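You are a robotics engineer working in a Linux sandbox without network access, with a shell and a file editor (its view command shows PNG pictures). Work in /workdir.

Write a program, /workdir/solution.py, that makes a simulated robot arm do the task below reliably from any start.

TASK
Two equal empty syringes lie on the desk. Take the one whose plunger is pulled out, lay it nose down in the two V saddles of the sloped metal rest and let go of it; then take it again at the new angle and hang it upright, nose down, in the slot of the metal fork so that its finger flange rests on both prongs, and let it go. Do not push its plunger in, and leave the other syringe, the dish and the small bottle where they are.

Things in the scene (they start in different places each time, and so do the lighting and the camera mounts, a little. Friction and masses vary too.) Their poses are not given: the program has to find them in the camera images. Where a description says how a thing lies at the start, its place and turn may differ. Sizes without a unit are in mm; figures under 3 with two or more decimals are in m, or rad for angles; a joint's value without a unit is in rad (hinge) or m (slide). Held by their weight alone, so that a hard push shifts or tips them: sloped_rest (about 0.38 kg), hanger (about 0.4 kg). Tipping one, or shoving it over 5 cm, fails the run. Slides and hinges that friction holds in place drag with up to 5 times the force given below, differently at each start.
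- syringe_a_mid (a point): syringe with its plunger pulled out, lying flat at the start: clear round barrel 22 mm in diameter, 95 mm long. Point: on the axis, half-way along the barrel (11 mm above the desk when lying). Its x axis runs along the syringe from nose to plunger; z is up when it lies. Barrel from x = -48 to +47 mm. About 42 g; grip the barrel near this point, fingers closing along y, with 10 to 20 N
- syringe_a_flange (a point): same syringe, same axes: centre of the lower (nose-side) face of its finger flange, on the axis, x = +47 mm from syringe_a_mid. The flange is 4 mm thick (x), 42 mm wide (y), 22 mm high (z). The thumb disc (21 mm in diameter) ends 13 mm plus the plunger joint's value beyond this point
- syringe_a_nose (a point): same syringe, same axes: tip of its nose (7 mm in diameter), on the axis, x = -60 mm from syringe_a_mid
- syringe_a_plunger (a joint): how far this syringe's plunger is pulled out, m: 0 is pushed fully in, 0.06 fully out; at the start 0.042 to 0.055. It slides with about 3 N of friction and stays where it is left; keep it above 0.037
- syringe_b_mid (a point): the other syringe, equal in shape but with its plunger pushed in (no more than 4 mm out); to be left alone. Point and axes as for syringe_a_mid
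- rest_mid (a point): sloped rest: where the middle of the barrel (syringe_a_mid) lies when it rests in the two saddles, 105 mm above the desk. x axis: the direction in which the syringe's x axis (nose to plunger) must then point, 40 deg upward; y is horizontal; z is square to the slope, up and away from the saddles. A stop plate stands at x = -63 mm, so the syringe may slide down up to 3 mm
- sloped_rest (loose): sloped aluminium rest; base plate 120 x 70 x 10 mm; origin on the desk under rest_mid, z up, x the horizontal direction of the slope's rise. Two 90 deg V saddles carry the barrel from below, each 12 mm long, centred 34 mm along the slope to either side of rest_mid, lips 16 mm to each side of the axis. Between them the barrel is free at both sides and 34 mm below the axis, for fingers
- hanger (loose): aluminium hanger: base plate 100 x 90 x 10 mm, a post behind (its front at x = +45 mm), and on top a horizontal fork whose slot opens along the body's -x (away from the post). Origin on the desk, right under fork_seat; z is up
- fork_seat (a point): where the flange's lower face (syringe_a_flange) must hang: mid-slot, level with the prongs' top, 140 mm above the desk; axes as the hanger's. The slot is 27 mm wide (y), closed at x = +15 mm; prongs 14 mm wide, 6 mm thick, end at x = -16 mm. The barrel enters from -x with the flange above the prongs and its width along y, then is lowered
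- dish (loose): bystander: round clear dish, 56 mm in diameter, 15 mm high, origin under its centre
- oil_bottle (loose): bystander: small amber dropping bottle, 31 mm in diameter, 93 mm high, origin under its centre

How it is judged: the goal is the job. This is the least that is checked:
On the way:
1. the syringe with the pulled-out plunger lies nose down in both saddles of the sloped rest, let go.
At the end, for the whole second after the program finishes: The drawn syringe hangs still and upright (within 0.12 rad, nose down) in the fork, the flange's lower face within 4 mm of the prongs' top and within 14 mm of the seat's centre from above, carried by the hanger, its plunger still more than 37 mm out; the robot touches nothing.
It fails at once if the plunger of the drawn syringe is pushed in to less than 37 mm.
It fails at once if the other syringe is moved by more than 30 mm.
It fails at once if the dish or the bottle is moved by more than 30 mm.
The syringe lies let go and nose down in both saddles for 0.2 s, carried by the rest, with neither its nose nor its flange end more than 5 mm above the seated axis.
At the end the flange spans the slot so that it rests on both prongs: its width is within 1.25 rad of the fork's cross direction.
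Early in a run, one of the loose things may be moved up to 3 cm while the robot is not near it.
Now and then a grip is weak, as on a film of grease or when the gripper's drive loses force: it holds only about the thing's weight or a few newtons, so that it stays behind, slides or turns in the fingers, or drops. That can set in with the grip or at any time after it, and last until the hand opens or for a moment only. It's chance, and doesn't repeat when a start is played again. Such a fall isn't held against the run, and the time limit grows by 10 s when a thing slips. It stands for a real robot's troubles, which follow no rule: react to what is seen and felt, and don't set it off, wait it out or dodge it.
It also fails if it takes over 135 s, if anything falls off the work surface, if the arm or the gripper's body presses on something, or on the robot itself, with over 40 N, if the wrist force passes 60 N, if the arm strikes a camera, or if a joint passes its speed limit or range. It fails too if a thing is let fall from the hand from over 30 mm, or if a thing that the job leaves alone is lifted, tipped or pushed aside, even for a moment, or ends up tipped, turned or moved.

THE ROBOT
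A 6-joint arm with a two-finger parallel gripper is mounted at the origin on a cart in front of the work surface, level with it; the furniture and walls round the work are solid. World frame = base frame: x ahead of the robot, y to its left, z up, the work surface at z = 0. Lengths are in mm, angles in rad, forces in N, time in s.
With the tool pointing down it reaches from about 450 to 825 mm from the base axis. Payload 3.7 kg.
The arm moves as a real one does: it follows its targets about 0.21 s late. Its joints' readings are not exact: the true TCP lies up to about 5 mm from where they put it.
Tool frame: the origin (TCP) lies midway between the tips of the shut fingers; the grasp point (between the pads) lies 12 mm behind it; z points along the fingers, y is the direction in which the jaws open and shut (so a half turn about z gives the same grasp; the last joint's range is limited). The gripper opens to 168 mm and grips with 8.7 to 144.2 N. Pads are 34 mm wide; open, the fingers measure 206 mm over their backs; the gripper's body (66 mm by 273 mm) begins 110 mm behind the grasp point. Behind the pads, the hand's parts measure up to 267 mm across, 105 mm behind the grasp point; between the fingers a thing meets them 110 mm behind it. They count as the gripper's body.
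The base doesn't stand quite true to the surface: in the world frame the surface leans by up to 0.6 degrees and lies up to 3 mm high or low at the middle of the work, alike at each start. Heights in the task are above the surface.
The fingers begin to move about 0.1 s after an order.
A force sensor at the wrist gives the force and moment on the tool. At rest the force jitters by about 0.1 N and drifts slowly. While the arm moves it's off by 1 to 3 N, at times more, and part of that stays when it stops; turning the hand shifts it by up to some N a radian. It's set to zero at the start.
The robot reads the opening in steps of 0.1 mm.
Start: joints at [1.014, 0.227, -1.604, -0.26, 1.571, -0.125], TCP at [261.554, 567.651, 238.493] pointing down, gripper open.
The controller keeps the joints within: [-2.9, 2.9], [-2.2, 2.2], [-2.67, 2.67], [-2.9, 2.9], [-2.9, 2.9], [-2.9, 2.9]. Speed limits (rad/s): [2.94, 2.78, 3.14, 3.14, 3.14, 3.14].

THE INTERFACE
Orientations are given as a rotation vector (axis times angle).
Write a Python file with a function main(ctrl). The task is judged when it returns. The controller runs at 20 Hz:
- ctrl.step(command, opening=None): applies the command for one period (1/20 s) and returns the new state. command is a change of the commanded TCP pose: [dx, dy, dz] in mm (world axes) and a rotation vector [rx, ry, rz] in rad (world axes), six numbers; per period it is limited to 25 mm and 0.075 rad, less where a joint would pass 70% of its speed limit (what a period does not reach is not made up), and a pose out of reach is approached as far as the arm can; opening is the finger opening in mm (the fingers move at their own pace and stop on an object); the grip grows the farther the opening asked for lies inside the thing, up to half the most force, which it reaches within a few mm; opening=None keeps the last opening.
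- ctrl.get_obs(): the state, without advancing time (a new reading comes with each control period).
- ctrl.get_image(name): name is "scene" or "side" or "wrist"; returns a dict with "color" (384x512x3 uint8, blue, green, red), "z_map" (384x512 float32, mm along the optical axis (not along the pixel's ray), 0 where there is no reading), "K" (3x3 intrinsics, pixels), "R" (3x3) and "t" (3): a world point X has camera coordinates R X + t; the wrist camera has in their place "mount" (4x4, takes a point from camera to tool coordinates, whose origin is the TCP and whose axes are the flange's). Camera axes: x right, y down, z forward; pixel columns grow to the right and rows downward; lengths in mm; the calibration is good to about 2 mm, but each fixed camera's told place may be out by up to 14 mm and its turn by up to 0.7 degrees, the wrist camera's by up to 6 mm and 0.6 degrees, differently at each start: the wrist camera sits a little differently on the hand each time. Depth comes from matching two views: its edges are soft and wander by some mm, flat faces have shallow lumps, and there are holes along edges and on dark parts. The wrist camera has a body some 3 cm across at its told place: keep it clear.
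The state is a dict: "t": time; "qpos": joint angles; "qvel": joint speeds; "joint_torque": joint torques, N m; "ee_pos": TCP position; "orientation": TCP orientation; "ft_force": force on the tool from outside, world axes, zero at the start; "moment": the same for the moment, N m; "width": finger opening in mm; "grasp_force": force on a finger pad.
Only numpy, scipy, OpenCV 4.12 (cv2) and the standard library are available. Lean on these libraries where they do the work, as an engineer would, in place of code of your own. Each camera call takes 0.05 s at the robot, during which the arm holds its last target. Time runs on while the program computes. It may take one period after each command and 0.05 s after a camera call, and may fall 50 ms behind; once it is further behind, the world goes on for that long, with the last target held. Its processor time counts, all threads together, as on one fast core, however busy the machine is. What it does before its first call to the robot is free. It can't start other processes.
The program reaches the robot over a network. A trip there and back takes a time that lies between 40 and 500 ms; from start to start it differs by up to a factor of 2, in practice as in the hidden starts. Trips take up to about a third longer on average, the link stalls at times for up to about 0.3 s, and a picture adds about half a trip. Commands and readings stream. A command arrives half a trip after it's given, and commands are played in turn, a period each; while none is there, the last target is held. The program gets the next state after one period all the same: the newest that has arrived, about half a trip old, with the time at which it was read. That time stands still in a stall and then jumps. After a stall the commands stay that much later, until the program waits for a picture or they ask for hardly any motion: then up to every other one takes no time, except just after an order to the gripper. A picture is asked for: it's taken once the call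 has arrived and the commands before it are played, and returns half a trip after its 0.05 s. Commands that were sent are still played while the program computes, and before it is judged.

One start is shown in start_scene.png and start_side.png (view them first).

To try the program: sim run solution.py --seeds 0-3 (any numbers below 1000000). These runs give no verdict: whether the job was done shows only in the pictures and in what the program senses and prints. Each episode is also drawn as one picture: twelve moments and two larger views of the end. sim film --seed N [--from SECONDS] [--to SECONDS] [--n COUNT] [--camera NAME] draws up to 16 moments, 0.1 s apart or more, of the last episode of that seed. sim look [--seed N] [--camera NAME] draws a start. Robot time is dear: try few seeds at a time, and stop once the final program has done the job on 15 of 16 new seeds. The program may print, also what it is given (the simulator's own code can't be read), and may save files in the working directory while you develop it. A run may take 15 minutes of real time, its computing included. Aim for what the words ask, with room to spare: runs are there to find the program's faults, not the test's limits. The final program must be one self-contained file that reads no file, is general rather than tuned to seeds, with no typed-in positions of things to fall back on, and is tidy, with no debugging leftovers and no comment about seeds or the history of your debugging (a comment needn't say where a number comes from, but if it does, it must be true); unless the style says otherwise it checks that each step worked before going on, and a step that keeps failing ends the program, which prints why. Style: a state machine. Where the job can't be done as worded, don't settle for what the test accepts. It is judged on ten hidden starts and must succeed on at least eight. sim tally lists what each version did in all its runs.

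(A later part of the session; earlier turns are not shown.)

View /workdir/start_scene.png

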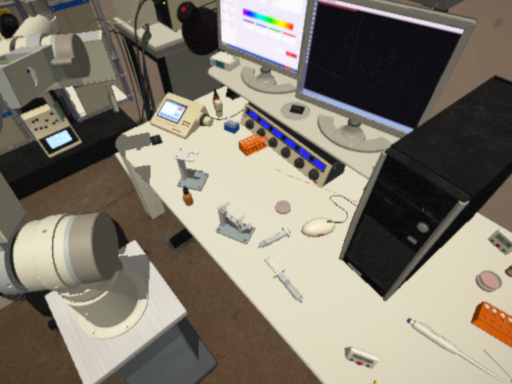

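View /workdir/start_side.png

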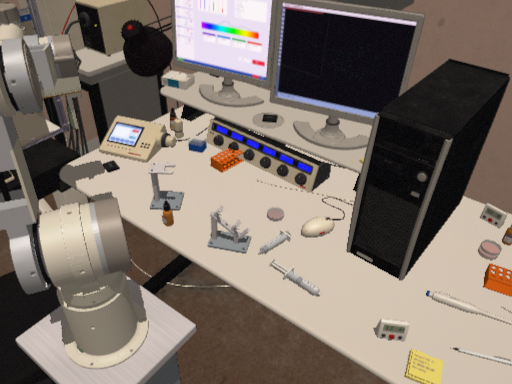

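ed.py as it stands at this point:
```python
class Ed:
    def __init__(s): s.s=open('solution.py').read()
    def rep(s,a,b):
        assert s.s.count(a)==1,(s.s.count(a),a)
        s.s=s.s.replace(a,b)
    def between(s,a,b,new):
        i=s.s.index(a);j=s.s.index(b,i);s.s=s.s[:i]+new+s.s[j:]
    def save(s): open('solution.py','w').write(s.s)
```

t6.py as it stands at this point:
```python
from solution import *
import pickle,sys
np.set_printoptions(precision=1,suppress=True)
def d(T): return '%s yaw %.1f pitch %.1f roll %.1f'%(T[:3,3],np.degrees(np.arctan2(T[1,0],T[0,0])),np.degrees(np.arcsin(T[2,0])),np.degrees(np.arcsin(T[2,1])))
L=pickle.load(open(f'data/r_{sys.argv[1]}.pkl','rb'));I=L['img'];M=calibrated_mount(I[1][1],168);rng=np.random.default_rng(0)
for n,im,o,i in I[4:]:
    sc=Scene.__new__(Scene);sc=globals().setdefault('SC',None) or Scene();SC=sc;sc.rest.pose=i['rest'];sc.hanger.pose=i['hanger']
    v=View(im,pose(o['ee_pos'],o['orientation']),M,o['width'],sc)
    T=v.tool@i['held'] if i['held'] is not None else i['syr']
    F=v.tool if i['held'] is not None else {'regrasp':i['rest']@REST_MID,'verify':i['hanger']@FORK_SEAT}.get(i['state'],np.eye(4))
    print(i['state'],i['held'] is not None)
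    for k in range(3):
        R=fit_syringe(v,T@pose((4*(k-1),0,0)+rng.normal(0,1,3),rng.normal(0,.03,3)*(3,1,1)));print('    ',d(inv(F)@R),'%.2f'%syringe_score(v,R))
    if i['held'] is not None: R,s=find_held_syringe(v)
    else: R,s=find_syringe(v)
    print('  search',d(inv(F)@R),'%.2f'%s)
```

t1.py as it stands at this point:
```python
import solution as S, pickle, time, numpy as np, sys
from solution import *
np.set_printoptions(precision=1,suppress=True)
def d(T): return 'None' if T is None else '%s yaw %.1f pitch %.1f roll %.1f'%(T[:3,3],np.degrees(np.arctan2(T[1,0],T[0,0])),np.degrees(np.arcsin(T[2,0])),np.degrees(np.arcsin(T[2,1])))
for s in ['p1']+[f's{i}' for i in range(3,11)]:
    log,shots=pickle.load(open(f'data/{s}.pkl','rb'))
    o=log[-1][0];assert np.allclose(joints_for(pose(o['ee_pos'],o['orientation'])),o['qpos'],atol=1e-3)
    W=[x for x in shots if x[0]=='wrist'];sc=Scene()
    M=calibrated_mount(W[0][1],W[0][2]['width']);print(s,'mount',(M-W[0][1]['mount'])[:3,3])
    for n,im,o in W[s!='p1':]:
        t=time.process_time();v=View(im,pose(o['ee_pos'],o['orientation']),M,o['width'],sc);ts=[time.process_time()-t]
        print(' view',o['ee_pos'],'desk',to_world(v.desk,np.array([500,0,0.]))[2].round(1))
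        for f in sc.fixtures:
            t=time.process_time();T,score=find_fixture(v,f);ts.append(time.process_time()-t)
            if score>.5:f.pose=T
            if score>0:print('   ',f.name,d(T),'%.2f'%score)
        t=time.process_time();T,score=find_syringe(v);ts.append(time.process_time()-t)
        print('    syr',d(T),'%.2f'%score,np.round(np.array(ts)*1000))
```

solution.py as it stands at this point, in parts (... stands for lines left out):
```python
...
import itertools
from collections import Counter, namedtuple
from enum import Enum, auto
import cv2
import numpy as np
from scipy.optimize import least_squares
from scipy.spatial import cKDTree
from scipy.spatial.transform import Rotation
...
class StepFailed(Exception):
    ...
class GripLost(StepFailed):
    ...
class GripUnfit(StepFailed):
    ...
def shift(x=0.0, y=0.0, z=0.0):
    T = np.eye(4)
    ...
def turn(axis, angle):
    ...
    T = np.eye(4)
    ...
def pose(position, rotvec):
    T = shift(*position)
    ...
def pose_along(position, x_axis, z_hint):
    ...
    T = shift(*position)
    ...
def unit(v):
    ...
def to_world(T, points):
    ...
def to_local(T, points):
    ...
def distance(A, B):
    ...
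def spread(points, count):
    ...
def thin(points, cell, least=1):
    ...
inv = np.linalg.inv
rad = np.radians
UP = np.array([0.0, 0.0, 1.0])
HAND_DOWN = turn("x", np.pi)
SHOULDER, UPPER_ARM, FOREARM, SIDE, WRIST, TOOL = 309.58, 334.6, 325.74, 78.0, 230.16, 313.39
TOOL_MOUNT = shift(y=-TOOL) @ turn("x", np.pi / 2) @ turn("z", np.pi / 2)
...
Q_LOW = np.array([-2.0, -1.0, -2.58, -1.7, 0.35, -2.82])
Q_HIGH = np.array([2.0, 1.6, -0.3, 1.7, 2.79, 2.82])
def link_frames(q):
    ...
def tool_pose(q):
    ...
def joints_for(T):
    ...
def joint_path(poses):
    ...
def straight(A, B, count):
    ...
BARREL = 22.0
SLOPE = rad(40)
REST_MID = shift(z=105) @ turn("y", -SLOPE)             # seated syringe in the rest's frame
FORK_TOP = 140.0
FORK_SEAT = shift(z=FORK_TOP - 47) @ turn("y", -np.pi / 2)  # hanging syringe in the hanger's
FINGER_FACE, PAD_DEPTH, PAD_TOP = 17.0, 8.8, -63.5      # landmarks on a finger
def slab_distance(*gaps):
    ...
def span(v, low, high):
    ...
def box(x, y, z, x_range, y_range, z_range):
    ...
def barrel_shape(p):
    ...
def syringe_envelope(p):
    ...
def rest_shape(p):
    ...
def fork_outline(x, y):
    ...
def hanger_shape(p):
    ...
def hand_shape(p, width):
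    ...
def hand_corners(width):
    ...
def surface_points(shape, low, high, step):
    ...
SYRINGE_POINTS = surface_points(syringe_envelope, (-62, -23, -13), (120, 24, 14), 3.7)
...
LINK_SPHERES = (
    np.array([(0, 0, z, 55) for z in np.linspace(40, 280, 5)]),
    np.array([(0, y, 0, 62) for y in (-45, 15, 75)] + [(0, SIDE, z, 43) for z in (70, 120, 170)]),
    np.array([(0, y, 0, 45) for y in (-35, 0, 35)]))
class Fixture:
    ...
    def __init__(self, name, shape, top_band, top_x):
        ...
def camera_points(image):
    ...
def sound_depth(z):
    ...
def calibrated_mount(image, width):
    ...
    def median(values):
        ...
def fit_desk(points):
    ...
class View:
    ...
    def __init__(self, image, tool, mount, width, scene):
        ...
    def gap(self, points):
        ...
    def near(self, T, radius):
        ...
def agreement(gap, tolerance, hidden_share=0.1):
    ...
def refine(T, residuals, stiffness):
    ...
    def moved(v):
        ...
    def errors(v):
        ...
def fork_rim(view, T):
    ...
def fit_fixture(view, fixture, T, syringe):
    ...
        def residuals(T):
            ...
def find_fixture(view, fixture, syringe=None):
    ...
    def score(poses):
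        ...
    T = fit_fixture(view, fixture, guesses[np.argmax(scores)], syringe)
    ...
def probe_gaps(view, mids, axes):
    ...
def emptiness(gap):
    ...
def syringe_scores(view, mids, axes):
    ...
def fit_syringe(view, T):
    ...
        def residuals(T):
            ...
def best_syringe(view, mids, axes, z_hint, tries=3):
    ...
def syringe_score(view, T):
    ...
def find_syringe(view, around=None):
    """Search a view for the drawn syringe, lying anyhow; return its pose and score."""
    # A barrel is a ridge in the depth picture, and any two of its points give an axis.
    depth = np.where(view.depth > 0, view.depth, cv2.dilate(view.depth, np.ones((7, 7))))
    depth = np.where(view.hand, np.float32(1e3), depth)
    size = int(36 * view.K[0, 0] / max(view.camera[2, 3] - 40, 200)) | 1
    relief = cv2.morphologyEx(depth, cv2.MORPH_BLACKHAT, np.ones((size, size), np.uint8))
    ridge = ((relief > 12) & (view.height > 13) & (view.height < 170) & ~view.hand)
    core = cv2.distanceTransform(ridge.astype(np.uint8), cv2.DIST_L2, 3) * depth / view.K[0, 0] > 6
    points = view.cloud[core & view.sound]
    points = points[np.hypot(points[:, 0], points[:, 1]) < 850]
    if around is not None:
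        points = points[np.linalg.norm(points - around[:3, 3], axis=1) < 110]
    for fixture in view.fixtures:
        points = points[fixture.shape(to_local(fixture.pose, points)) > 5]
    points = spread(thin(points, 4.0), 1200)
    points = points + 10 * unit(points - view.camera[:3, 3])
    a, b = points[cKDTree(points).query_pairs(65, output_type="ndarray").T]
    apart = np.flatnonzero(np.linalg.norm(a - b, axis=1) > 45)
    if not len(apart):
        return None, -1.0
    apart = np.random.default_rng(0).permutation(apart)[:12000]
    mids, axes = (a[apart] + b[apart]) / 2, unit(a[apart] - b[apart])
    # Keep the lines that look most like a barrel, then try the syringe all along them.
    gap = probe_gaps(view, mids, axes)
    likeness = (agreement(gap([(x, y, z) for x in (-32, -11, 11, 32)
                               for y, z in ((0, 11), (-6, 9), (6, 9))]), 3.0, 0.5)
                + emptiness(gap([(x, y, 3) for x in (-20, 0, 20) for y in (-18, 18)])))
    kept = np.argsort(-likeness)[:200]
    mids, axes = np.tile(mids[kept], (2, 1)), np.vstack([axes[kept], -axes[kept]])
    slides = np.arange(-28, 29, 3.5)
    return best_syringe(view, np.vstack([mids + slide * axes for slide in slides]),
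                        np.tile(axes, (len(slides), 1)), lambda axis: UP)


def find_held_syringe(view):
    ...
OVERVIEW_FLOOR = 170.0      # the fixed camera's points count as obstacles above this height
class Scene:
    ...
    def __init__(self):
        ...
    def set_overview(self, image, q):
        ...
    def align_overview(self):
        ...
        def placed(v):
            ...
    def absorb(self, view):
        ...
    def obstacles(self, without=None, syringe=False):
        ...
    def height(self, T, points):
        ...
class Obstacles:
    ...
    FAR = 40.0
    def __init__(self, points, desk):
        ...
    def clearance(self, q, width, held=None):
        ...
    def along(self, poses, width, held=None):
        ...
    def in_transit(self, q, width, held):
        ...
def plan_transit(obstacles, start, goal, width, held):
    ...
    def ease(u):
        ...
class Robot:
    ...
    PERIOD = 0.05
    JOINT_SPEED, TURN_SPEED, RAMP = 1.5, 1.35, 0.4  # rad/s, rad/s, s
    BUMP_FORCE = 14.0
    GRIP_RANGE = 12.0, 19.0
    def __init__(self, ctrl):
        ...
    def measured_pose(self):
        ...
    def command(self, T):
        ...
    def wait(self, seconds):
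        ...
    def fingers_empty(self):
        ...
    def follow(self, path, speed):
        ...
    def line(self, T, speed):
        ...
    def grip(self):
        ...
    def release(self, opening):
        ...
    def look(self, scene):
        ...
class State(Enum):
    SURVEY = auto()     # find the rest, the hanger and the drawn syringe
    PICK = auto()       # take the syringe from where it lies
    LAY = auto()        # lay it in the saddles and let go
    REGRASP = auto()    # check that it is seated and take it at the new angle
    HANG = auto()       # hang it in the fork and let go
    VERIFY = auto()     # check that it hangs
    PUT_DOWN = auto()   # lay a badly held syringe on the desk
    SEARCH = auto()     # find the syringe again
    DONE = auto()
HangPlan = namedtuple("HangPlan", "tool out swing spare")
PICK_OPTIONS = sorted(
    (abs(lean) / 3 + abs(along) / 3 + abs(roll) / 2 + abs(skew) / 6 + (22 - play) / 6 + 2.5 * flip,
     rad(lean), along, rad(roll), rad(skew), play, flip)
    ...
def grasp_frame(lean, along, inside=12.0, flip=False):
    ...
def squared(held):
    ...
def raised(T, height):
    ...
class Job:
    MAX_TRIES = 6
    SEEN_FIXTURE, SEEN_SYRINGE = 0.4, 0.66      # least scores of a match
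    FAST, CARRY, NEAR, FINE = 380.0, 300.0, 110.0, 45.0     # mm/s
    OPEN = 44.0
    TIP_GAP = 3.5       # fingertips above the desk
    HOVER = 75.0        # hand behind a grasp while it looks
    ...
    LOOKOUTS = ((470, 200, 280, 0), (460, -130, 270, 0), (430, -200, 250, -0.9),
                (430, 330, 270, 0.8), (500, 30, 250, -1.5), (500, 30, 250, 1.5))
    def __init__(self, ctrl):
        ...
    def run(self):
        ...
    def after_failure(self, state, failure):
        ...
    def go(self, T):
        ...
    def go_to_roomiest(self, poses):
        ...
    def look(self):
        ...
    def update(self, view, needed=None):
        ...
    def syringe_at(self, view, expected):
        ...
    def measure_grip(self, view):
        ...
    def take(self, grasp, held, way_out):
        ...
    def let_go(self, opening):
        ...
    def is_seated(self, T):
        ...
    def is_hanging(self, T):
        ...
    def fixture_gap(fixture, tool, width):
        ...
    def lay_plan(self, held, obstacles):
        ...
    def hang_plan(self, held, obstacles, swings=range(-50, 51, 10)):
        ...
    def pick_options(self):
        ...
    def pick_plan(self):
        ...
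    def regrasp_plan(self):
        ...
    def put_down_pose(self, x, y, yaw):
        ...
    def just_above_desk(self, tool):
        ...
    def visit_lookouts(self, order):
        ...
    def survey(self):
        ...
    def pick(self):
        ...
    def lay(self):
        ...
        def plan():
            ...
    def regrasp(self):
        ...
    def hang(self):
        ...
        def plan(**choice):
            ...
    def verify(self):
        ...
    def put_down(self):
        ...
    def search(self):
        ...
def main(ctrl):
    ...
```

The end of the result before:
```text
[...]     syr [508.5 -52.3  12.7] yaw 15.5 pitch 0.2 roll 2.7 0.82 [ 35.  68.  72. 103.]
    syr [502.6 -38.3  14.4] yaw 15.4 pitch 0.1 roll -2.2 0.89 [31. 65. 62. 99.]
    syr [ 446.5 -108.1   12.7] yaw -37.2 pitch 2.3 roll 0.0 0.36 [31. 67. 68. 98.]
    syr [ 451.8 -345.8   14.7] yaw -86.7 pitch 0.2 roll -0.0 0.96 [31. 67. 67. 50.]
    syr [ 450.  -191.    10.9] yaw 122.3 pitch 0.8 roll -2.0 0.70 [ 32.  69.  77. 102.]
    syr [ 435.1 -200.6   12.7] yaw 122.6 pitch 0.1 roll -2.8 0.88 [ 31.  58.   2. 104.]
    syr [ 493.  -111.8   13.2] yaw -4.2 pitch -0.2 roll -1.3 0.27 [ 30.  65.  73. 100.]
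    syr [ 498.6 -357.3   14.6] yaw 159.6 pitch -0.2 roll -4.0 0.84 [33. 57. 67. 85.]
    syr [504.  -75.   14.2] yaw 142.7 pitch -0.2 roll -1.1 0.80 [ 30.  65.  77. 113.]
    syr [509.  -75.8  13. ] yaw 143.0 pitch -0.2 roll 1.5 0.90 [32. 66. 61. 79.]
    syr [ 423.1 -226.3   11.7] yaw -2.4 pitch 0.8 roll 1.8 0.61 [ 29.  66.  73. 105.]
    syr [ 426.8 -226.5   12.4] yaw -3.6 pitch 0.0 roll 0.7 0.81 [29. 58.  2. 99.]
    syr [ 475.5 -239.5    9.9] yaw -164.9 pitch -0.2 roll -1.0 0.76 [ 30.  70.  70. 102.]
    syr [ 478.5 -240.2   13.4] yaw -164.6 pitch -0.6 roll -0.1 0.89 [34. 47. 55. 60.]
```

```bash
cd /workdir; python3 - <<'E'
from ed import *
e=Ed()
e.rep('''    kept = np.argsort(-likeness)[:200]
''','''    order = np.argsort(-likeness)
    kept = order[np.sort(first_in_cells(mids[order], 14.0))[:200]]
''')
e.between('def thin(','inv = np','''def first_in_cells(points, cell, least=1):
    """Index of the first point in each grid cell that holds at least so many."""
    keys = np.floor(points / cell).astype(np.int64) @ [1, 1 << 16, 1 << 32]
    _, first, counts = np.unique(keys, return_index=True, return_counts=True)
    return first[counts >= least]


def thin(points, cell, least=1):
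    return points[first_in_cells(points, cell, least)]


''')
e.rep('''    points = points[np.hypot(points[:, 0], points[:, 1]) < 850]
''','''    radius = np.hypot(points[:, 0], points[:, 1])
    points = points[(radius > 330) & (radius < 850) & (points[:, 0] > radius / 2)]   # within reach
''')
e.save()
E
OPENBLAS_NUM_THREADS=1 python3 t6.py 34b4 | grep -v '^   '|grep -A1 False; OPENBLAS_NUM_THREADS=1 python3 t1.py | grep syr|awk '{print}' | cut -c1-80
```

```text
pick False
  search [ 451.1 -258.    13.2] yaw 41.4 pitch 0.1 roll 0.6 0.86
--
regrasp False
  search [62.4 -1.1 -4.9] yaw 179.6 pitch 7.3 roll -1.5 0.41
--
verify False
  search [ -60.1 -187.7 -132.8] yaw -61.2 pitch 17.2 roll -66.9 0.21
    syr [743.7 259.3  31.2] yaw 16.6 pitch 0.4 roll 0.0 0.28 [30. 47. 56. 84.]
    syr [743.4 222.8  31. ] yaw -9.4 pitch 0.3 roll -0.1 0.20 [29. 54. 55. 81.]
    syr [837.4 131.1  86.8] yaw -90.8 pitch 1.3 roll 33.8 0.54 [24.  2. 57. 95.]
    syr [836.8  96.   86.1] yaw 87.3 pitch 0.7 roll -31.2 0.44 [22.  4. 60. 83.]
    syr [ 450.8 -255.6    9.8] yaw 41.8 pitch 0.5 roll -1.1 0.93 [23. 52. 58. 31
    syr [790.7 248.8  29.3] yaw 173.5 pitch 3.2 roll 0.9 0.58 [22. 55. 59. 69.]
    syr [673.8 471.5  58.4] yaw 97.3 pitch 14.0 roll -12.1 0.54 [21. 34. 57. 86.
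    syr [683.5 497.   68.7] yaw 99.0 pitch 10.8 roll -23.4 0.38 [22. 46. 59. 76.
    syr [607.3 502.4  25.9] yaw 16.2 pitch 8.7 roll -0.1 0.45 [25. 45. 55. 93.]
    syr [ 452.2 -255.5   12.3] yaw 41.1 pitch -0.0 roll 0.2 0.90 [24. 50. 49. 28
    syr [ 451.4 -257.3   13.4] yaw 41.3 pitch 0.2 roll 1.8 0.91 [34. 44.  1. 72.
    syr [ 451.8 -257.4   13.6] yaw 41.1 pitch 0.3 roll 0.0 0.90 [33. 38.  1. 31.
    syr [ 525.  -217.2   11.2] yaw -97.3 pitch -0.4 roll -0.0 0.57 [22. 57. 53. 
    syr [ 508.5 -219.7   13.7] yaw -97.8 pitch 0.0 roll -0.3 0.93 [24. 41.  1. 3
    syr [508.5 -52.3  12.7] yaw 15.5 pitch 0.4 roll 2.7 0.84 [22. 47. 54. 64.]
    syr [502.6 -38.4  14.5] yaw 15.4 pitch 0.3 roll -2.1 0.88 [24. 41. 38. 53.]
    syr [ 503.2 -151.    12.6] yaw 141.8 pitch 2.4 roll -0.0 0.35 [21. 40. 48. 5
    syr [ 451.7 -345.7   14.7] yaw -86.6 pitch 0.2 roll -0.1 0.96 [22. 42. 38. 2
    syr [ 450.  -191.    10.9] yaw 122.3 pitch 0.7 roll -2.2 0.70 [20. 46. 48. 4
    syr [ 435.2 -200.6   12.7] yaw 122.6 pitch 0.1 roll -2.0 0.87 [24. 39.  1. 3
    syr [ 493.  -111.8   13.2] yaw -4.3 pitch -0.2 roll -1.1 0.27 [20. 46. 46. 5
    syr [ 498.8 -357.2   14.5] yaw 159.6 pitch -0.1 roll -3.9 0.86 [22. 35. 52. 
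    syr [504.  -75.1  14.2] yaw 142.7 pitch -0.2 roll -1.4 0.80 [23. 39. 48. 63.
    syr [509.  -75.8  13. ] yaw 143.0 pitch -0.2 roll 1.5 0.90 [23. 38. 37. 24.]
    syr [ 421.8 -226.3   11.7] yaw -2.5 pitch 0.8 roll 1.0 0.64 [22. 45. 47. 65.
    syr [ 426.8 -226.5   12.4] yaw -3.6 pitch 0.0 roll 0.7 0.81 [24. 44.  1. 50.
    syr [ 475.2 -239.5   10. ] yaw -165.0 pitch -0.2 roll -0.8 0.71 [21. 42. 44.
    syr [ 478.6 -240.2   13.4] yaw -164.6 pitch -0.6 roll -0.2 0.89 [22. 41. 43.
```

```bash
cd /workdir; python3 - <<'E'
from ed import *
e=Ed()
e.rep('''    points = points + 10 * unit(points - view.camera[:3, 3])
''','')
e.rep('''    # Keep the lines that''','''    mids += 10 * np.cross(unit(np.cross(axes, mids - view.camera[:3, 3])), axes)    # skin to axis
    # Keep the lines that''')
e.save()
E
OPENBLAS_NUM_THREADS=1 python3 t6.py 34b4 | grep -v '^   '|grep -A1 False; OPENBLAS_NUM_THREADS=1 python3 t1.py | grep syr|awk '{print}' | cut -c1-70; cat solution.py hooks.py > dev.py; sim run dev.py --seeds 3-7
```

```text
pick False
  search [ 451.2 -257.9   13.2] yaw 41.6 pitch 0.0 roll 0.4 0.88
--
regrasp False
  search [-2.5 -0.1 -0.3] yaw -0.2 pitch 0.2 roll 1.4 0.90
--
verify False
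  search [-0.3 -0.7  0.3] yaw -0.2 pitch 0.1 roll -28.3 0.86
    syr [520.6  65.1  56.7] yaw 150.2 pitch -89.4 roll 0.6 0.57 [24. 4
    syr [519.9  65.   56.6] yaw -158.9 pitch -88.7 roll 1.0 0.51 [ 26.
    syr [836.2 103.6  86.5] yaw 86.5 pitch 0.6 roll -26.6 0.49 [ 29.  
    syr [838.6 138.1  86.5] yaw -93.0 pitch -0.3 roll 27.2 0.48 [28.  
    syr [ 450.8 -255.6    9.8] yaw 41.8 pitch 0.5 roll -1.1 0.93 [29. 
    syr [742.9 224.8  30.7] yaw 3.2 pitch -0.4 roll -0.9 0.34 [ 27.  5
    syr [667.6 492.   64.1] yaw 103.9 pitch 14.6 roll -16.4 0.29 [ 24.
    syr [474.9 161.8  35.4] yaw -54.2 pitch -84.6 roll -2.5 0.37 [30. 
    syr [838.7 131.   91. ] yaw 86.8 pitch 0.7 roll -29.3 0.55 [23. 46
    syr [ 452.2 -255.4   12.3] yaw 41.2 pitch -0.0 roll 0.2 0.90 [31. 
    syr [ 451.4 -257.3   13.4] yaw 41.3 pitch 0.2 roll 1.8 0.92 [34. 4
    syr [ 451.8 -257.4   13.6] yaw 41.1 pitch 0.3 roll 0.0 0.90 [42. 5
    syr [ 525.  -217.2   11.2] yaw -97.3 pitch -0.4 roll -0.0 0.57 [24
    syr [ 508.5 -219.7   13.7] yaw -97.8 pitch 0.0 roll -0.4 0.93 [26.
    syr [508.6 -52.3  12.7] yaw 15.5 pitch 0.4 roll 2.7 0.82 [26. 47. 
    syr [502.8 -38.3  14.4] yaw 15.4 pitch -0.0 roll -2.3 0.90 [29. 57
    syr [475.4  28.7  60.4] yaw -136.0 pitch -88.8 roll -0.8 0.47 [24.
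    syr [ 451.7 -345.7   14.7] yaw -86.6 pitch 0.2 roll -0.1 0.96 [29.
    syr [ 450.  -191.    10.9] yaw 122.3 pitch 0.7 roll -2.1 0.70 [32.
    syr [ 435.1 -200.6   12.7] yaw 122.6 pitch 0.1 roll -2.9 0.88 [30.
    syr [466.2  98.9  69.2] yaw -76.4 pitch -41.4 roll -0.1 0.34 [30. 
    syr [ 498.8 -357.2   14.4] yaw 159.4 pitch -0.3 roll -5.3 0.81 [28
    syr [504.  -75.   14.2] yaw 142.7 pitch -0.3 roll -1.7 0.80 [28. 5
    syr [509.  -75.8  13. ] yaw 143.0 pitch -0.2 roll 1.5 0.90 [28. 50
    syr [ 423.1 -226.3   11.7] yaw -2.4 pitch 0.8 roll 1.8 0.61 [27. 4
    syr [ 426.8 -226.5   12.4] yaw -3.6 pitch 0.0 roll 0.4 0.81 [28. 5
    syr [ 475.2 -239.5   10. ] yaw -165.0 pitch -0.2 roll -0.8 0.71 [2
    syr [ 478.6 -240.4   13.6] yaw -164.4 pitch -0.6 roll 0.0 0.88 [23
seed 3: ran (50.11 s, 2.49 s of it while the program computed)
  peaks (forces smoothed over 0.04 s; joint_speed as a share of its limit): {'wrist_N': 5.96, 'joint_speed': 0.47}
  printed:
       0.0 s  SURVEY
       6.8 s  PICK
            held [ 0.8 -0.4 -6.7] yaw 0.2 pitch -0.4 roll 1.0 score 0.88 F 16.7 w 21.75 op 21.30
      17.9 s  LAY
            held [ 0.7 -0.5 -6.7] yaw 0.2 pitch -0.3 roll -0.9 score 0.87 F 16.7 w 21.75 op 21.30
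             rest [632.7  23.1   3.9] yaw 108.7 pitch -0.4 roll 0.3 0.74
            held [ 0.6 -0.4 -6.7] yaw 0.2 pitch -0.3 roll -0.9 score 0.90 F 16.7 w 21.75 op 21.30
      28.7 s  REGRASP
             rest [632.8  22.6   3.7] yaw 108.6 pitch -0.3 roll 0.2 0.57
            in rest [-3.  -0.8 -0.6] yaw -0.2 pitch 0.2 roll 4.8
            held [ -1.   -0.4 -13.4] yaw 0.1 pitch -21.3 roll -25.6 score 0.78 F 16.6 w 21.75 op 21.30
      37.7 s  HANG
            held [ -1.2  -0.3 -13.5] yaw 0.1 pitch -21.4 roll -24.8 score 0.88 F 16.8 w 21.75 op 21.30
             hanger [637.6 331.1   3.5] yaw 138.6 pitch 0.3 roll 0.1 0.89
            held [ -1.1  -0.3 -13.5] yaw 0.3 pitch -21.4 roll -25.5 score 0.80 F 16.8 w 21.75 op 21.30
             hanger [638.4 331.4   3.1] yaw 139.5 pitch 0.3 roll 0.1 0.84
      47.4 s  VERIFY
            in fork [47.5  0.6 -0.1] yaw -0.2 pitch -0.1 roll -23.7
      48.5 s  done: the syringe hangs in the fork
    data/r_2709.pkl
    max force {'survey': 4.1, 'pick': 2.4, 'lay': 3.9, 'regrasp': 5.8, 'hang': 4.9, 'verify': 1.2} max grip 17.2
seed 4: ran (43.44 s, 1.22 s of it while the program computed)
  peaks (forces smoothed over 0.04 s; joint_speed as a share of its limit): {'wrist_N': 4.76, 'joint_speed': 0.47}
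  printed:
       0.0 s  SURVEY
       7.0 s  PICK
            held [ 0.7 -0.2 -7.1] yaw 0.1 pitch -0.6 roll 0.2 score 0.87 F 17.3 w 21.75 op 21.30
      14.7 s  LAY
            held [ 0.6 -0.1 -7. ] yaw 0.4 pitch -0.4 roll 1.7 score 0.87 F 17.3 w 21.75 op 21.30
             rest [499.8 144.    3.4] yaw 116.6 pitch -0.3 roll 0.0 0.81
            held [ 0.6 -0.1 -7. ] yaw 0.3 pitch -0.6 roll -0.3 score 0.87 F 17.3 w 21.75 op 21.30
      23.4 s  REGRASP
             rest [500.  143.7   3.2] yaw 115.9 pitch -0.3 roll -0.1 0.56
            in rest [-2.1 -0.2 -1.3] yaw 0.6 pitch 0.3 roll -2.7
            held [ -2.1  -0.  -12.3] yaw 0.2 pitch -27.1 roll 1.7 score 0.85 F 16.7 w 21.75 op 21.30
      31.4 s  HANG
            held [ -2.   -0.  -12.4] yaw -0.1 pitch -27.0 roll 2.8 score 0.86 F 16.6 w 21.75 op 21.30
             hanger [571.6 320.8   2.2] yaw 125.1 pitch -0.1 roll 0.1 0.83
            held [ -2.1  -0.3 -12.4] yaw -0.0 pitch -27.0 roll 1.8 score 0.84 F 16.7 w 21.75 op 21.30
             hanger [570.9 321.9   2.8] yaw 121.8 pitch -0.2 roll 0.1 0.70
      40.8 s  VERIFY
            in fork [47.5 -0.2  0.5] yaw 0.2 pitch 0.1 roll -2.6
      41.9 s  done: the syringe hangs in the fork
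    data/r_0f6b.pkl
    max force {'survey': 4.1, 'pick': 4.8, 'lay': 4.1, 'regrasp': 4.4, 'hang': 5.1, 'verify': 1.9} max grip 17.5
seed 5: ran (18.99 s, 1.98 s of it while the program computed)
  peaks (forces smoothed over 0.04 s; joint_speed as a share of its limit): {'wrist_N': 3.22, 'joint_speed': 0.38}
  printed:
       0.0 s  SURVEY
       6.9 s  PICK
            held [-4.6 -0.2 -7.4] yaw 0.2 pitch -0.5 roll 0.6 score 0.85 F 16.7 w 21.75 op 21.30
      16.4 s  LAY
      16.4 s  LAY: no free path
      16.4 s  LAY
      16.4 s  LAY: no free path
      16.4 s  LAY
      16.4 s  LAY: no free path
      16.4 s  LAY
      16.4 s  LAY: no free path
      16.4 s  LAY
      16.4 s  LAY: no free path
      16.4 s  LAY
      16.4 s  LAY: no free path
    giving up: LAY keeps failing; last trouble: LAY: no free path
    data/r_ce3a.pkl
    max force {'survey': 4.3, 'pick': 4.3} max grip 16.8
seed 6: ran (43.96 s, 1.02 s of it while the program computed)
  peaks (forces smoothed over 0.04 s; joint_speed as a share of its limit): {'wrist_N': 7.0, 'joint_speed': 0.45}
  printed:
       0.0 s  SURVEY
       6.8 s  PICK
            held [-0.  -0.4 -7.2] yaw 0.3 pitch -0.4 roll 0.5 score 0.87 F 16.6 w 21.75 op 21.30
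      15.4 s  LAY
            held [-0.  -0.4 -7.2] yaw 0.3 pitch -0.3 roll 0.0 score 0.86 F 16.6 w 21.75 op 21.30
             rest [561.7  29.5   3.7] yaw 111.6 pitch -0.4 roll 0.1 0.79
            held [ 0.3 -0.4 -7.2] yaw 0.1 pitch -0.3 roll 0.2 score 0.88 F 16.6 w 21.75 op 21.30
      23.6 s  REGRASP
             rest [561.9  29.1   2.9] yaw 110.6 pitch -0.4 roll 0.1 0.58
            in rest [-2.3 -0.3 -0.4] yaw 1.2 pitch 0.2 roll 1.4
            held [ -2.3  -0.3 -13.3] yaw 0.0 pitch -27.3 roll -13.6 score 0.93 F 16.0 w 21.61 op 21.30
      31.6 s  HANG
            held [ -2.4  -0.2 -13.3] yaw -0.0 pitch -27.3 roll -13.5 score 0.94 F 16.2 w 21.61 op 21.30
             hanger [496.3 375.5   2.5] yaw 144.0 pitch -0.2 roll 0.3 0.67
            held [ -2.4  -0.1 -13.4] yaw 0.1 pitch -27.3 roll -13.2 score 0.92 F 16.2 w 21.61 op 21.30
             hanger [497.3 376.4   3.5] yaw 143.1 pitch -0.4 roll 0.4 0.81
      41.4 s  VERIFY
            in fork [47.   0.9  0.1] yaw 0.1 pitch 0.4 roll 3.4
      42.5 s  done: the syringe hangs in the fork
    data/r_e46c.pkl
    max force {'survey': 4.8, 'pick': 3.1, 'lay': 3.8, 'regrasp': 7.2, 'hang': 3.5, 'verify': 1.9} max grip 16.7
seed 7: ran (50.69 s, 1.81 s of it while the program computed)
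  peaks (forces smoothed over 0.04 s; joint_speed as a share of its limit): {'wrist_N': 3.93, 'joint_speed': 0.43}
  printed:
       0.0 s  SURVEY
       7.2 s  PICK
            held [ 0.8  0.1 -7.5] yaw -0.2 pitch -0.5 roll -1.2 score 0.84 F 16.6 w 21.75 op 21.30
      17.2 s  LAY
            held [ 0.9  0.  -7.5] yaw -0.0 pitch -0.3 roll -0.8 score 0.86 F 16.6 w 21.75 op 21.30
             rest [473.2  77.8   2.7] yaw 101.0 pitch -0.6 roll -0.3 0.73
            held [ 0.8  0.1 -7.6] yaw -0.2 pitch -0.2 roll -0.9 score 0.84 F 16.6 w 21.75 op 21.30
      29.3 s  REGRASP
             rest [473.9  78.    2.6] yaw 103.6 pitch -0.4 roll -0.4 0.60
            in rest [-2.   1.1 -0.8] yaw -1.7 pitch -0.1 roll 2.1
            held [ -1.4   0.2 -14.4] yaw 0.4 pitch -25.9 roll -4.8 score 0.89 F 16.1 w 21.61 op 21.30
      38.2 s  HANG
            held [ -1.6   0.2 -14.4] yaw 0.2 pitch -26.0 roll -4.8 score 0.87 F 16.2 w 21.61 op 21.30
             hanger [480.1 281.2   2.1] yaw 136.3 pitch -0.1 roll 0.2 0.92
            held [ -1.5   0.2 -14.4] yaw 0.3 pitch -26.0 roll -4.5 score 0.89 F 16.2 w 21.61 op 21.30
             hanger [480.7 281.    3. ] yaw 136.3 pitch -0.3 roll 0.1 0.85
      47.9 s  VERIFY
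            in fork [46.9  0.   0.3] yaw -0.2 pitch 0.1 roll -22.2
      49.1 s  done: the syringe hangs in the fork
    data/r_cb89.pkl
    max force {'survey': 3.6, 'pick': 3.2, 'lay': 3.0, 'regrasp': 3.0, 'hang': 4.3, 'verify': 1.3} max grip 17.1
seed 3 drawn, picture: /workdir/pics/film_18_3.png
seed 4 drawn, picture: /workdir/pics/film_18_4.png
seed 5 drawn, picture: /workdir/pics/film_18_5.png
seed 6 drawn, picture: /workdir/pics/film_18_6.png
seed 7 drawn, picture: /workdir/pics/film_18_7.png
5 run
```

View /workdir/pics/film_18_5.png

View /workdir/pics/film_18_7.png

```bash
cd /workdir; cat > t7.py <<'E'
from solution import *
import pickle,sys,g
np.set_printoptions(precision=1,suppress=True)
def d(T): return '%s yaw %.1f pitch %.1f roll %.1f'%(T[:3,3],np.degrees(np.arctan2(T[1,0],T[0,0])),np.degrees(np.arcsin(T[2,0])),np.degrees(np.arcsin(T[2,1])))
sc=Scene();rows=[]
for r in sys.argv[1:]:
  L=pickle.load(open(f'data/r_{r}.pkl','rb'));I=L['img'];M=calibrated_mount(I[1][1],168);row=[];print(r)
  for k,(n,im,o,i) in enumerate(I):
    if i['state'] not in('hang','verify'):continue
    sc.rest.pose=i['rest'];sc.hanger.pose=i['hanger']
    v=View(im,pose(o['ee_pos'],o['orientation']),M,o['width'],sc)
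    S=v.tool@i['held'] if i['held'] is not None else i['syr']
    T,s=find_fixture(v,sc.hanger,S);print('  prior',d(i['hanger']),'->',d(T),'%.2f'%s)
    P=to_local(T,v.points);P=P[abs(P[:,2]-138)<8];R=to_local(T,fork_rim(v,T));O=sc.hanger.points;O=O[(O[:,2]>135)&(abs(fork_outline(O[:,0],O[:,1]))<.3)]
    row.append(g.plot(np.vstack([P,O,R]),np.array([[200,200,100]]*len(P)+[[0,0,0]]*len(O)+[[0,0,255]]*len(R)),0,1,(-25,65),(-35,35),5))
  rows.append(g.pad(row))
cv2.imwrite('m.png',g.vpad(rows))
E
OPENBLAS_NUM_THREADS=1 python3 t7.py 2709 0f6b e46c cb89
```

View /workdir/m.png

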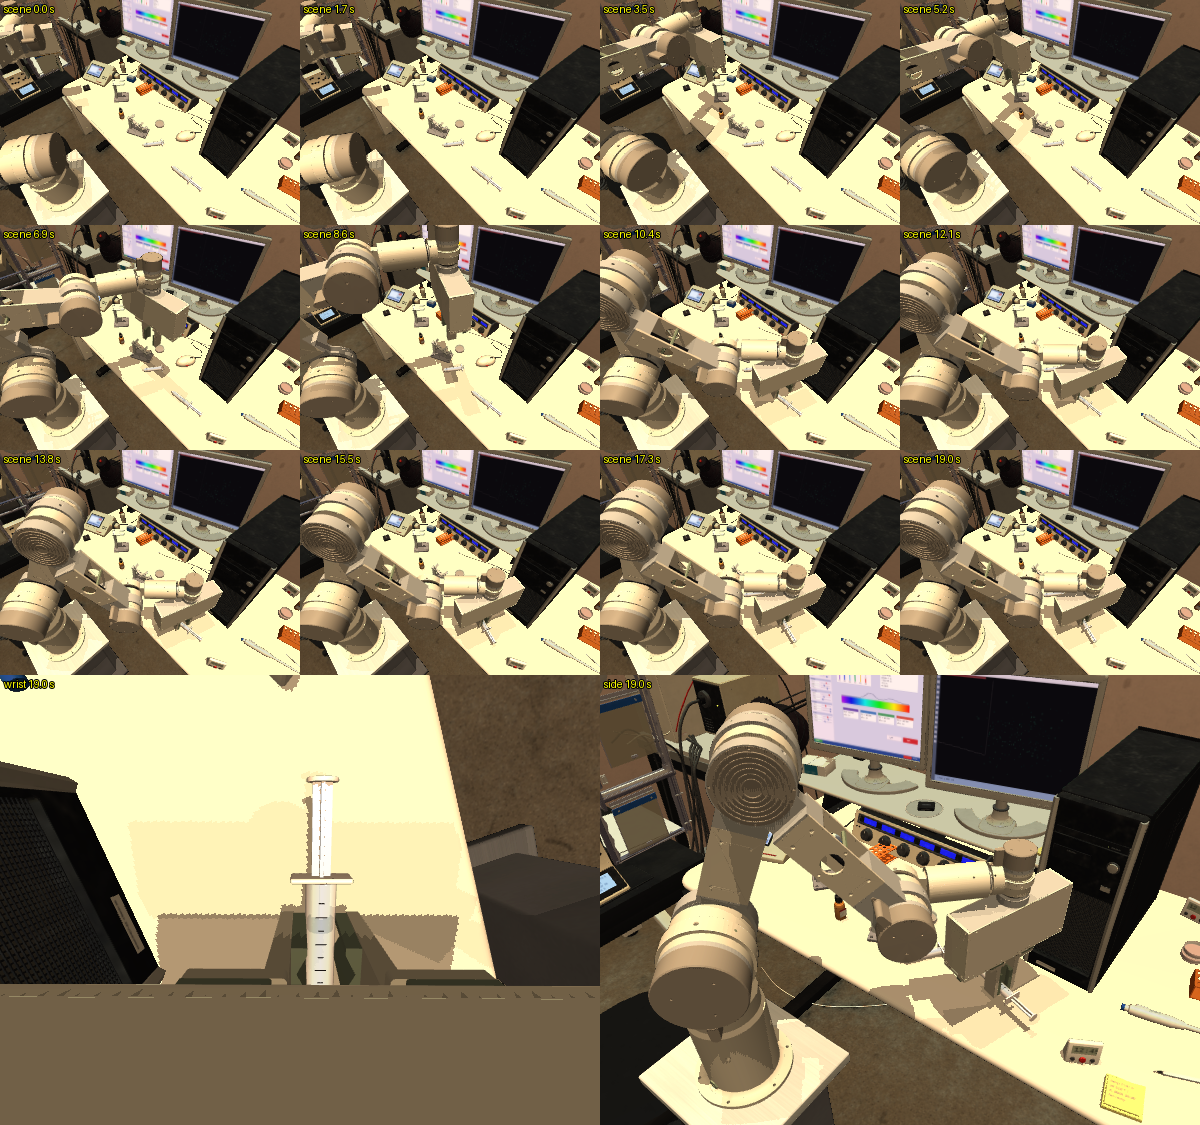

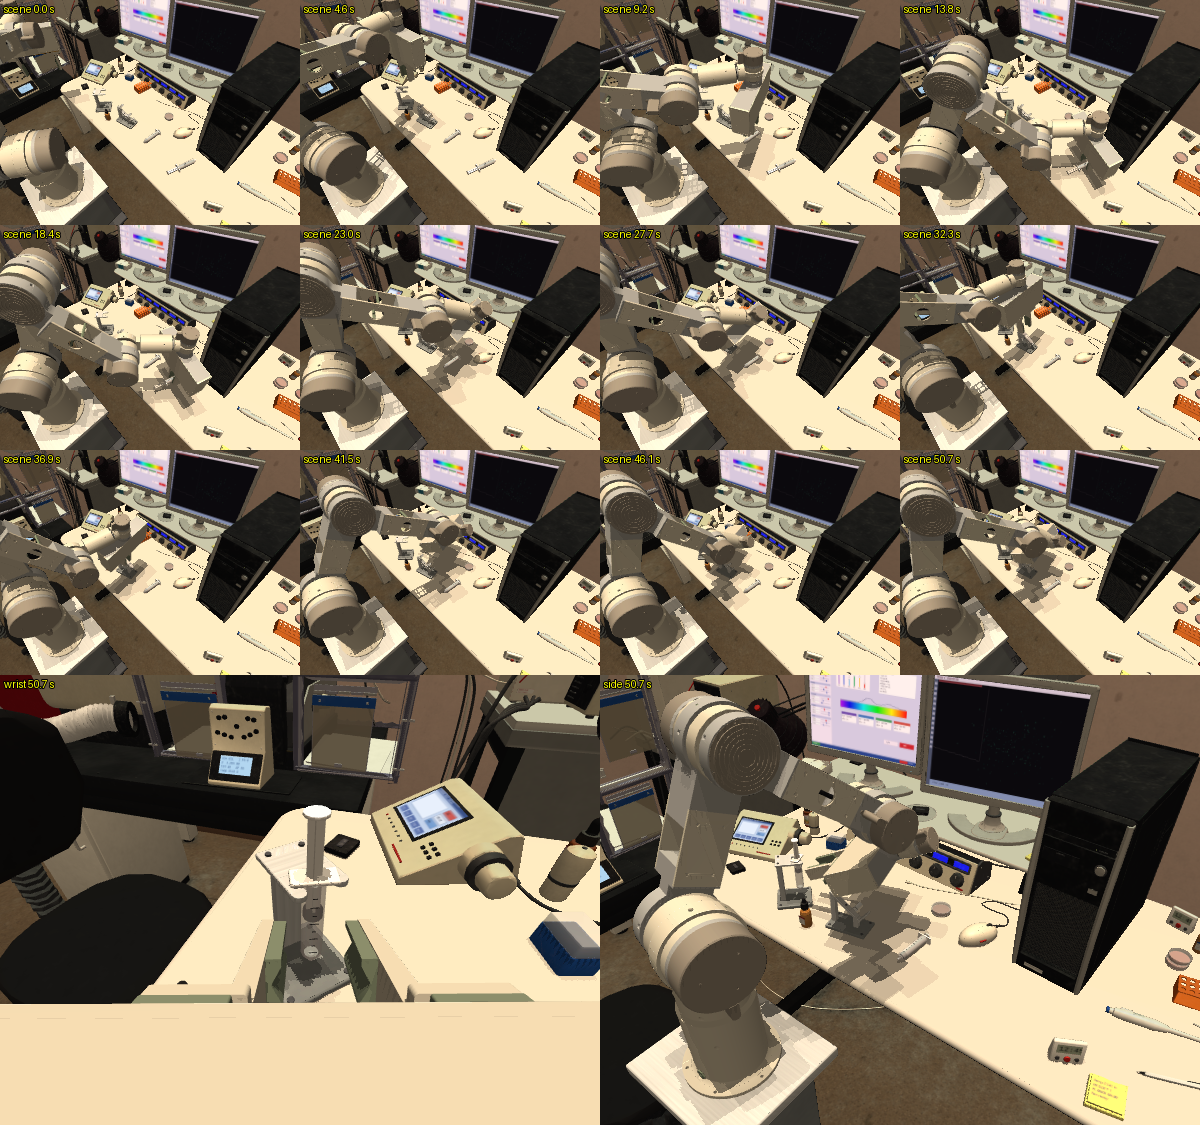

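```text
2709
  prior [638.5 329.8   1.5] yaw 138.4 pitch -0.1 roll 0.4 -> [637.6 331.1   3.5] yaw 138.6 pitch 0.3 roll 0.1 0.89
  prior [637.6 331.1   3.5] yaw 138.6 pitch 0.3 roll 0.1 -> [638.4 331.4   3.2] yaw 139.5 pitch 0.3 roll 0.1 0.84
  prior [638.4 331.4   3.1] yaw 139.5 pitch 0.3 roll 0.1 -> [639.1 330.4   3.9] yaw 139.1 pitch -0.0 roll 0.3 0.75
0f6b
  prior [572.1 321.4   2.5] yaw 122.1 pitch -0.5 roll -0.3 -> [571.6 320.8   2.2] yaw 125.1 pitch -0.1 roll 0.1 0.83
  prior [571.6 320.8   2.2] yaw 125.1 pitch -0.1 roll 0.1 -> [570.9 321.9   2.8] yaw 121.8 pitch -0.2 roll 0.1 0.70
  prior [570.9 321.9   2.8] yaw 121.8 pitch -0.2 roll 0.1 -> [573.2 320.    3.5] yaw 123.3 pitch -0.3 roll 0.1 0.76
e46c
  prior [498.  379.    0.9] yaw 143.8 pitch -0.2 roll 0.4 -> [496.3 375.5   2.5] yaw 144.0 pitch -0.2 roll 0.3 0.67
  prior [496.3 375.5   2.5] yaw 144.0 pitch -0.2 roll 0.3 -> [497.3 376.4   3.5] yaw 143.1 pitch -0.4 roll 0.4 0.81
  prior [497.3 376.4   3.5] yaw 143.1 pitch -0.4 roll 0.4 -> [496.8 375.2   3.2] yaw 143.2 pitch -0.3 roll 0.4 0.79
cb89
  prior [480.  282.    1.3] yaw 137.2 pitch -0.6 roll -0.1 -> [480.1 281.2   2.1] yaw 136.3 pitch -0.1 roll 0.2 0.92
  prior [480.1 281.2   2.1] yaw 136.3 pitch -0.1 roll 0.2 -> [480.7 281.    3. ] yaw 136.3 pitch -0.3 roll 0.1 0.85
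  prior [480.7 281.    3. ] yaw 136.3 pitch -0.3 roll 0.1 -> [480.4 280.2   2.7] yaw 136.0 pitch -0.4 roll 0.2 0.75
```

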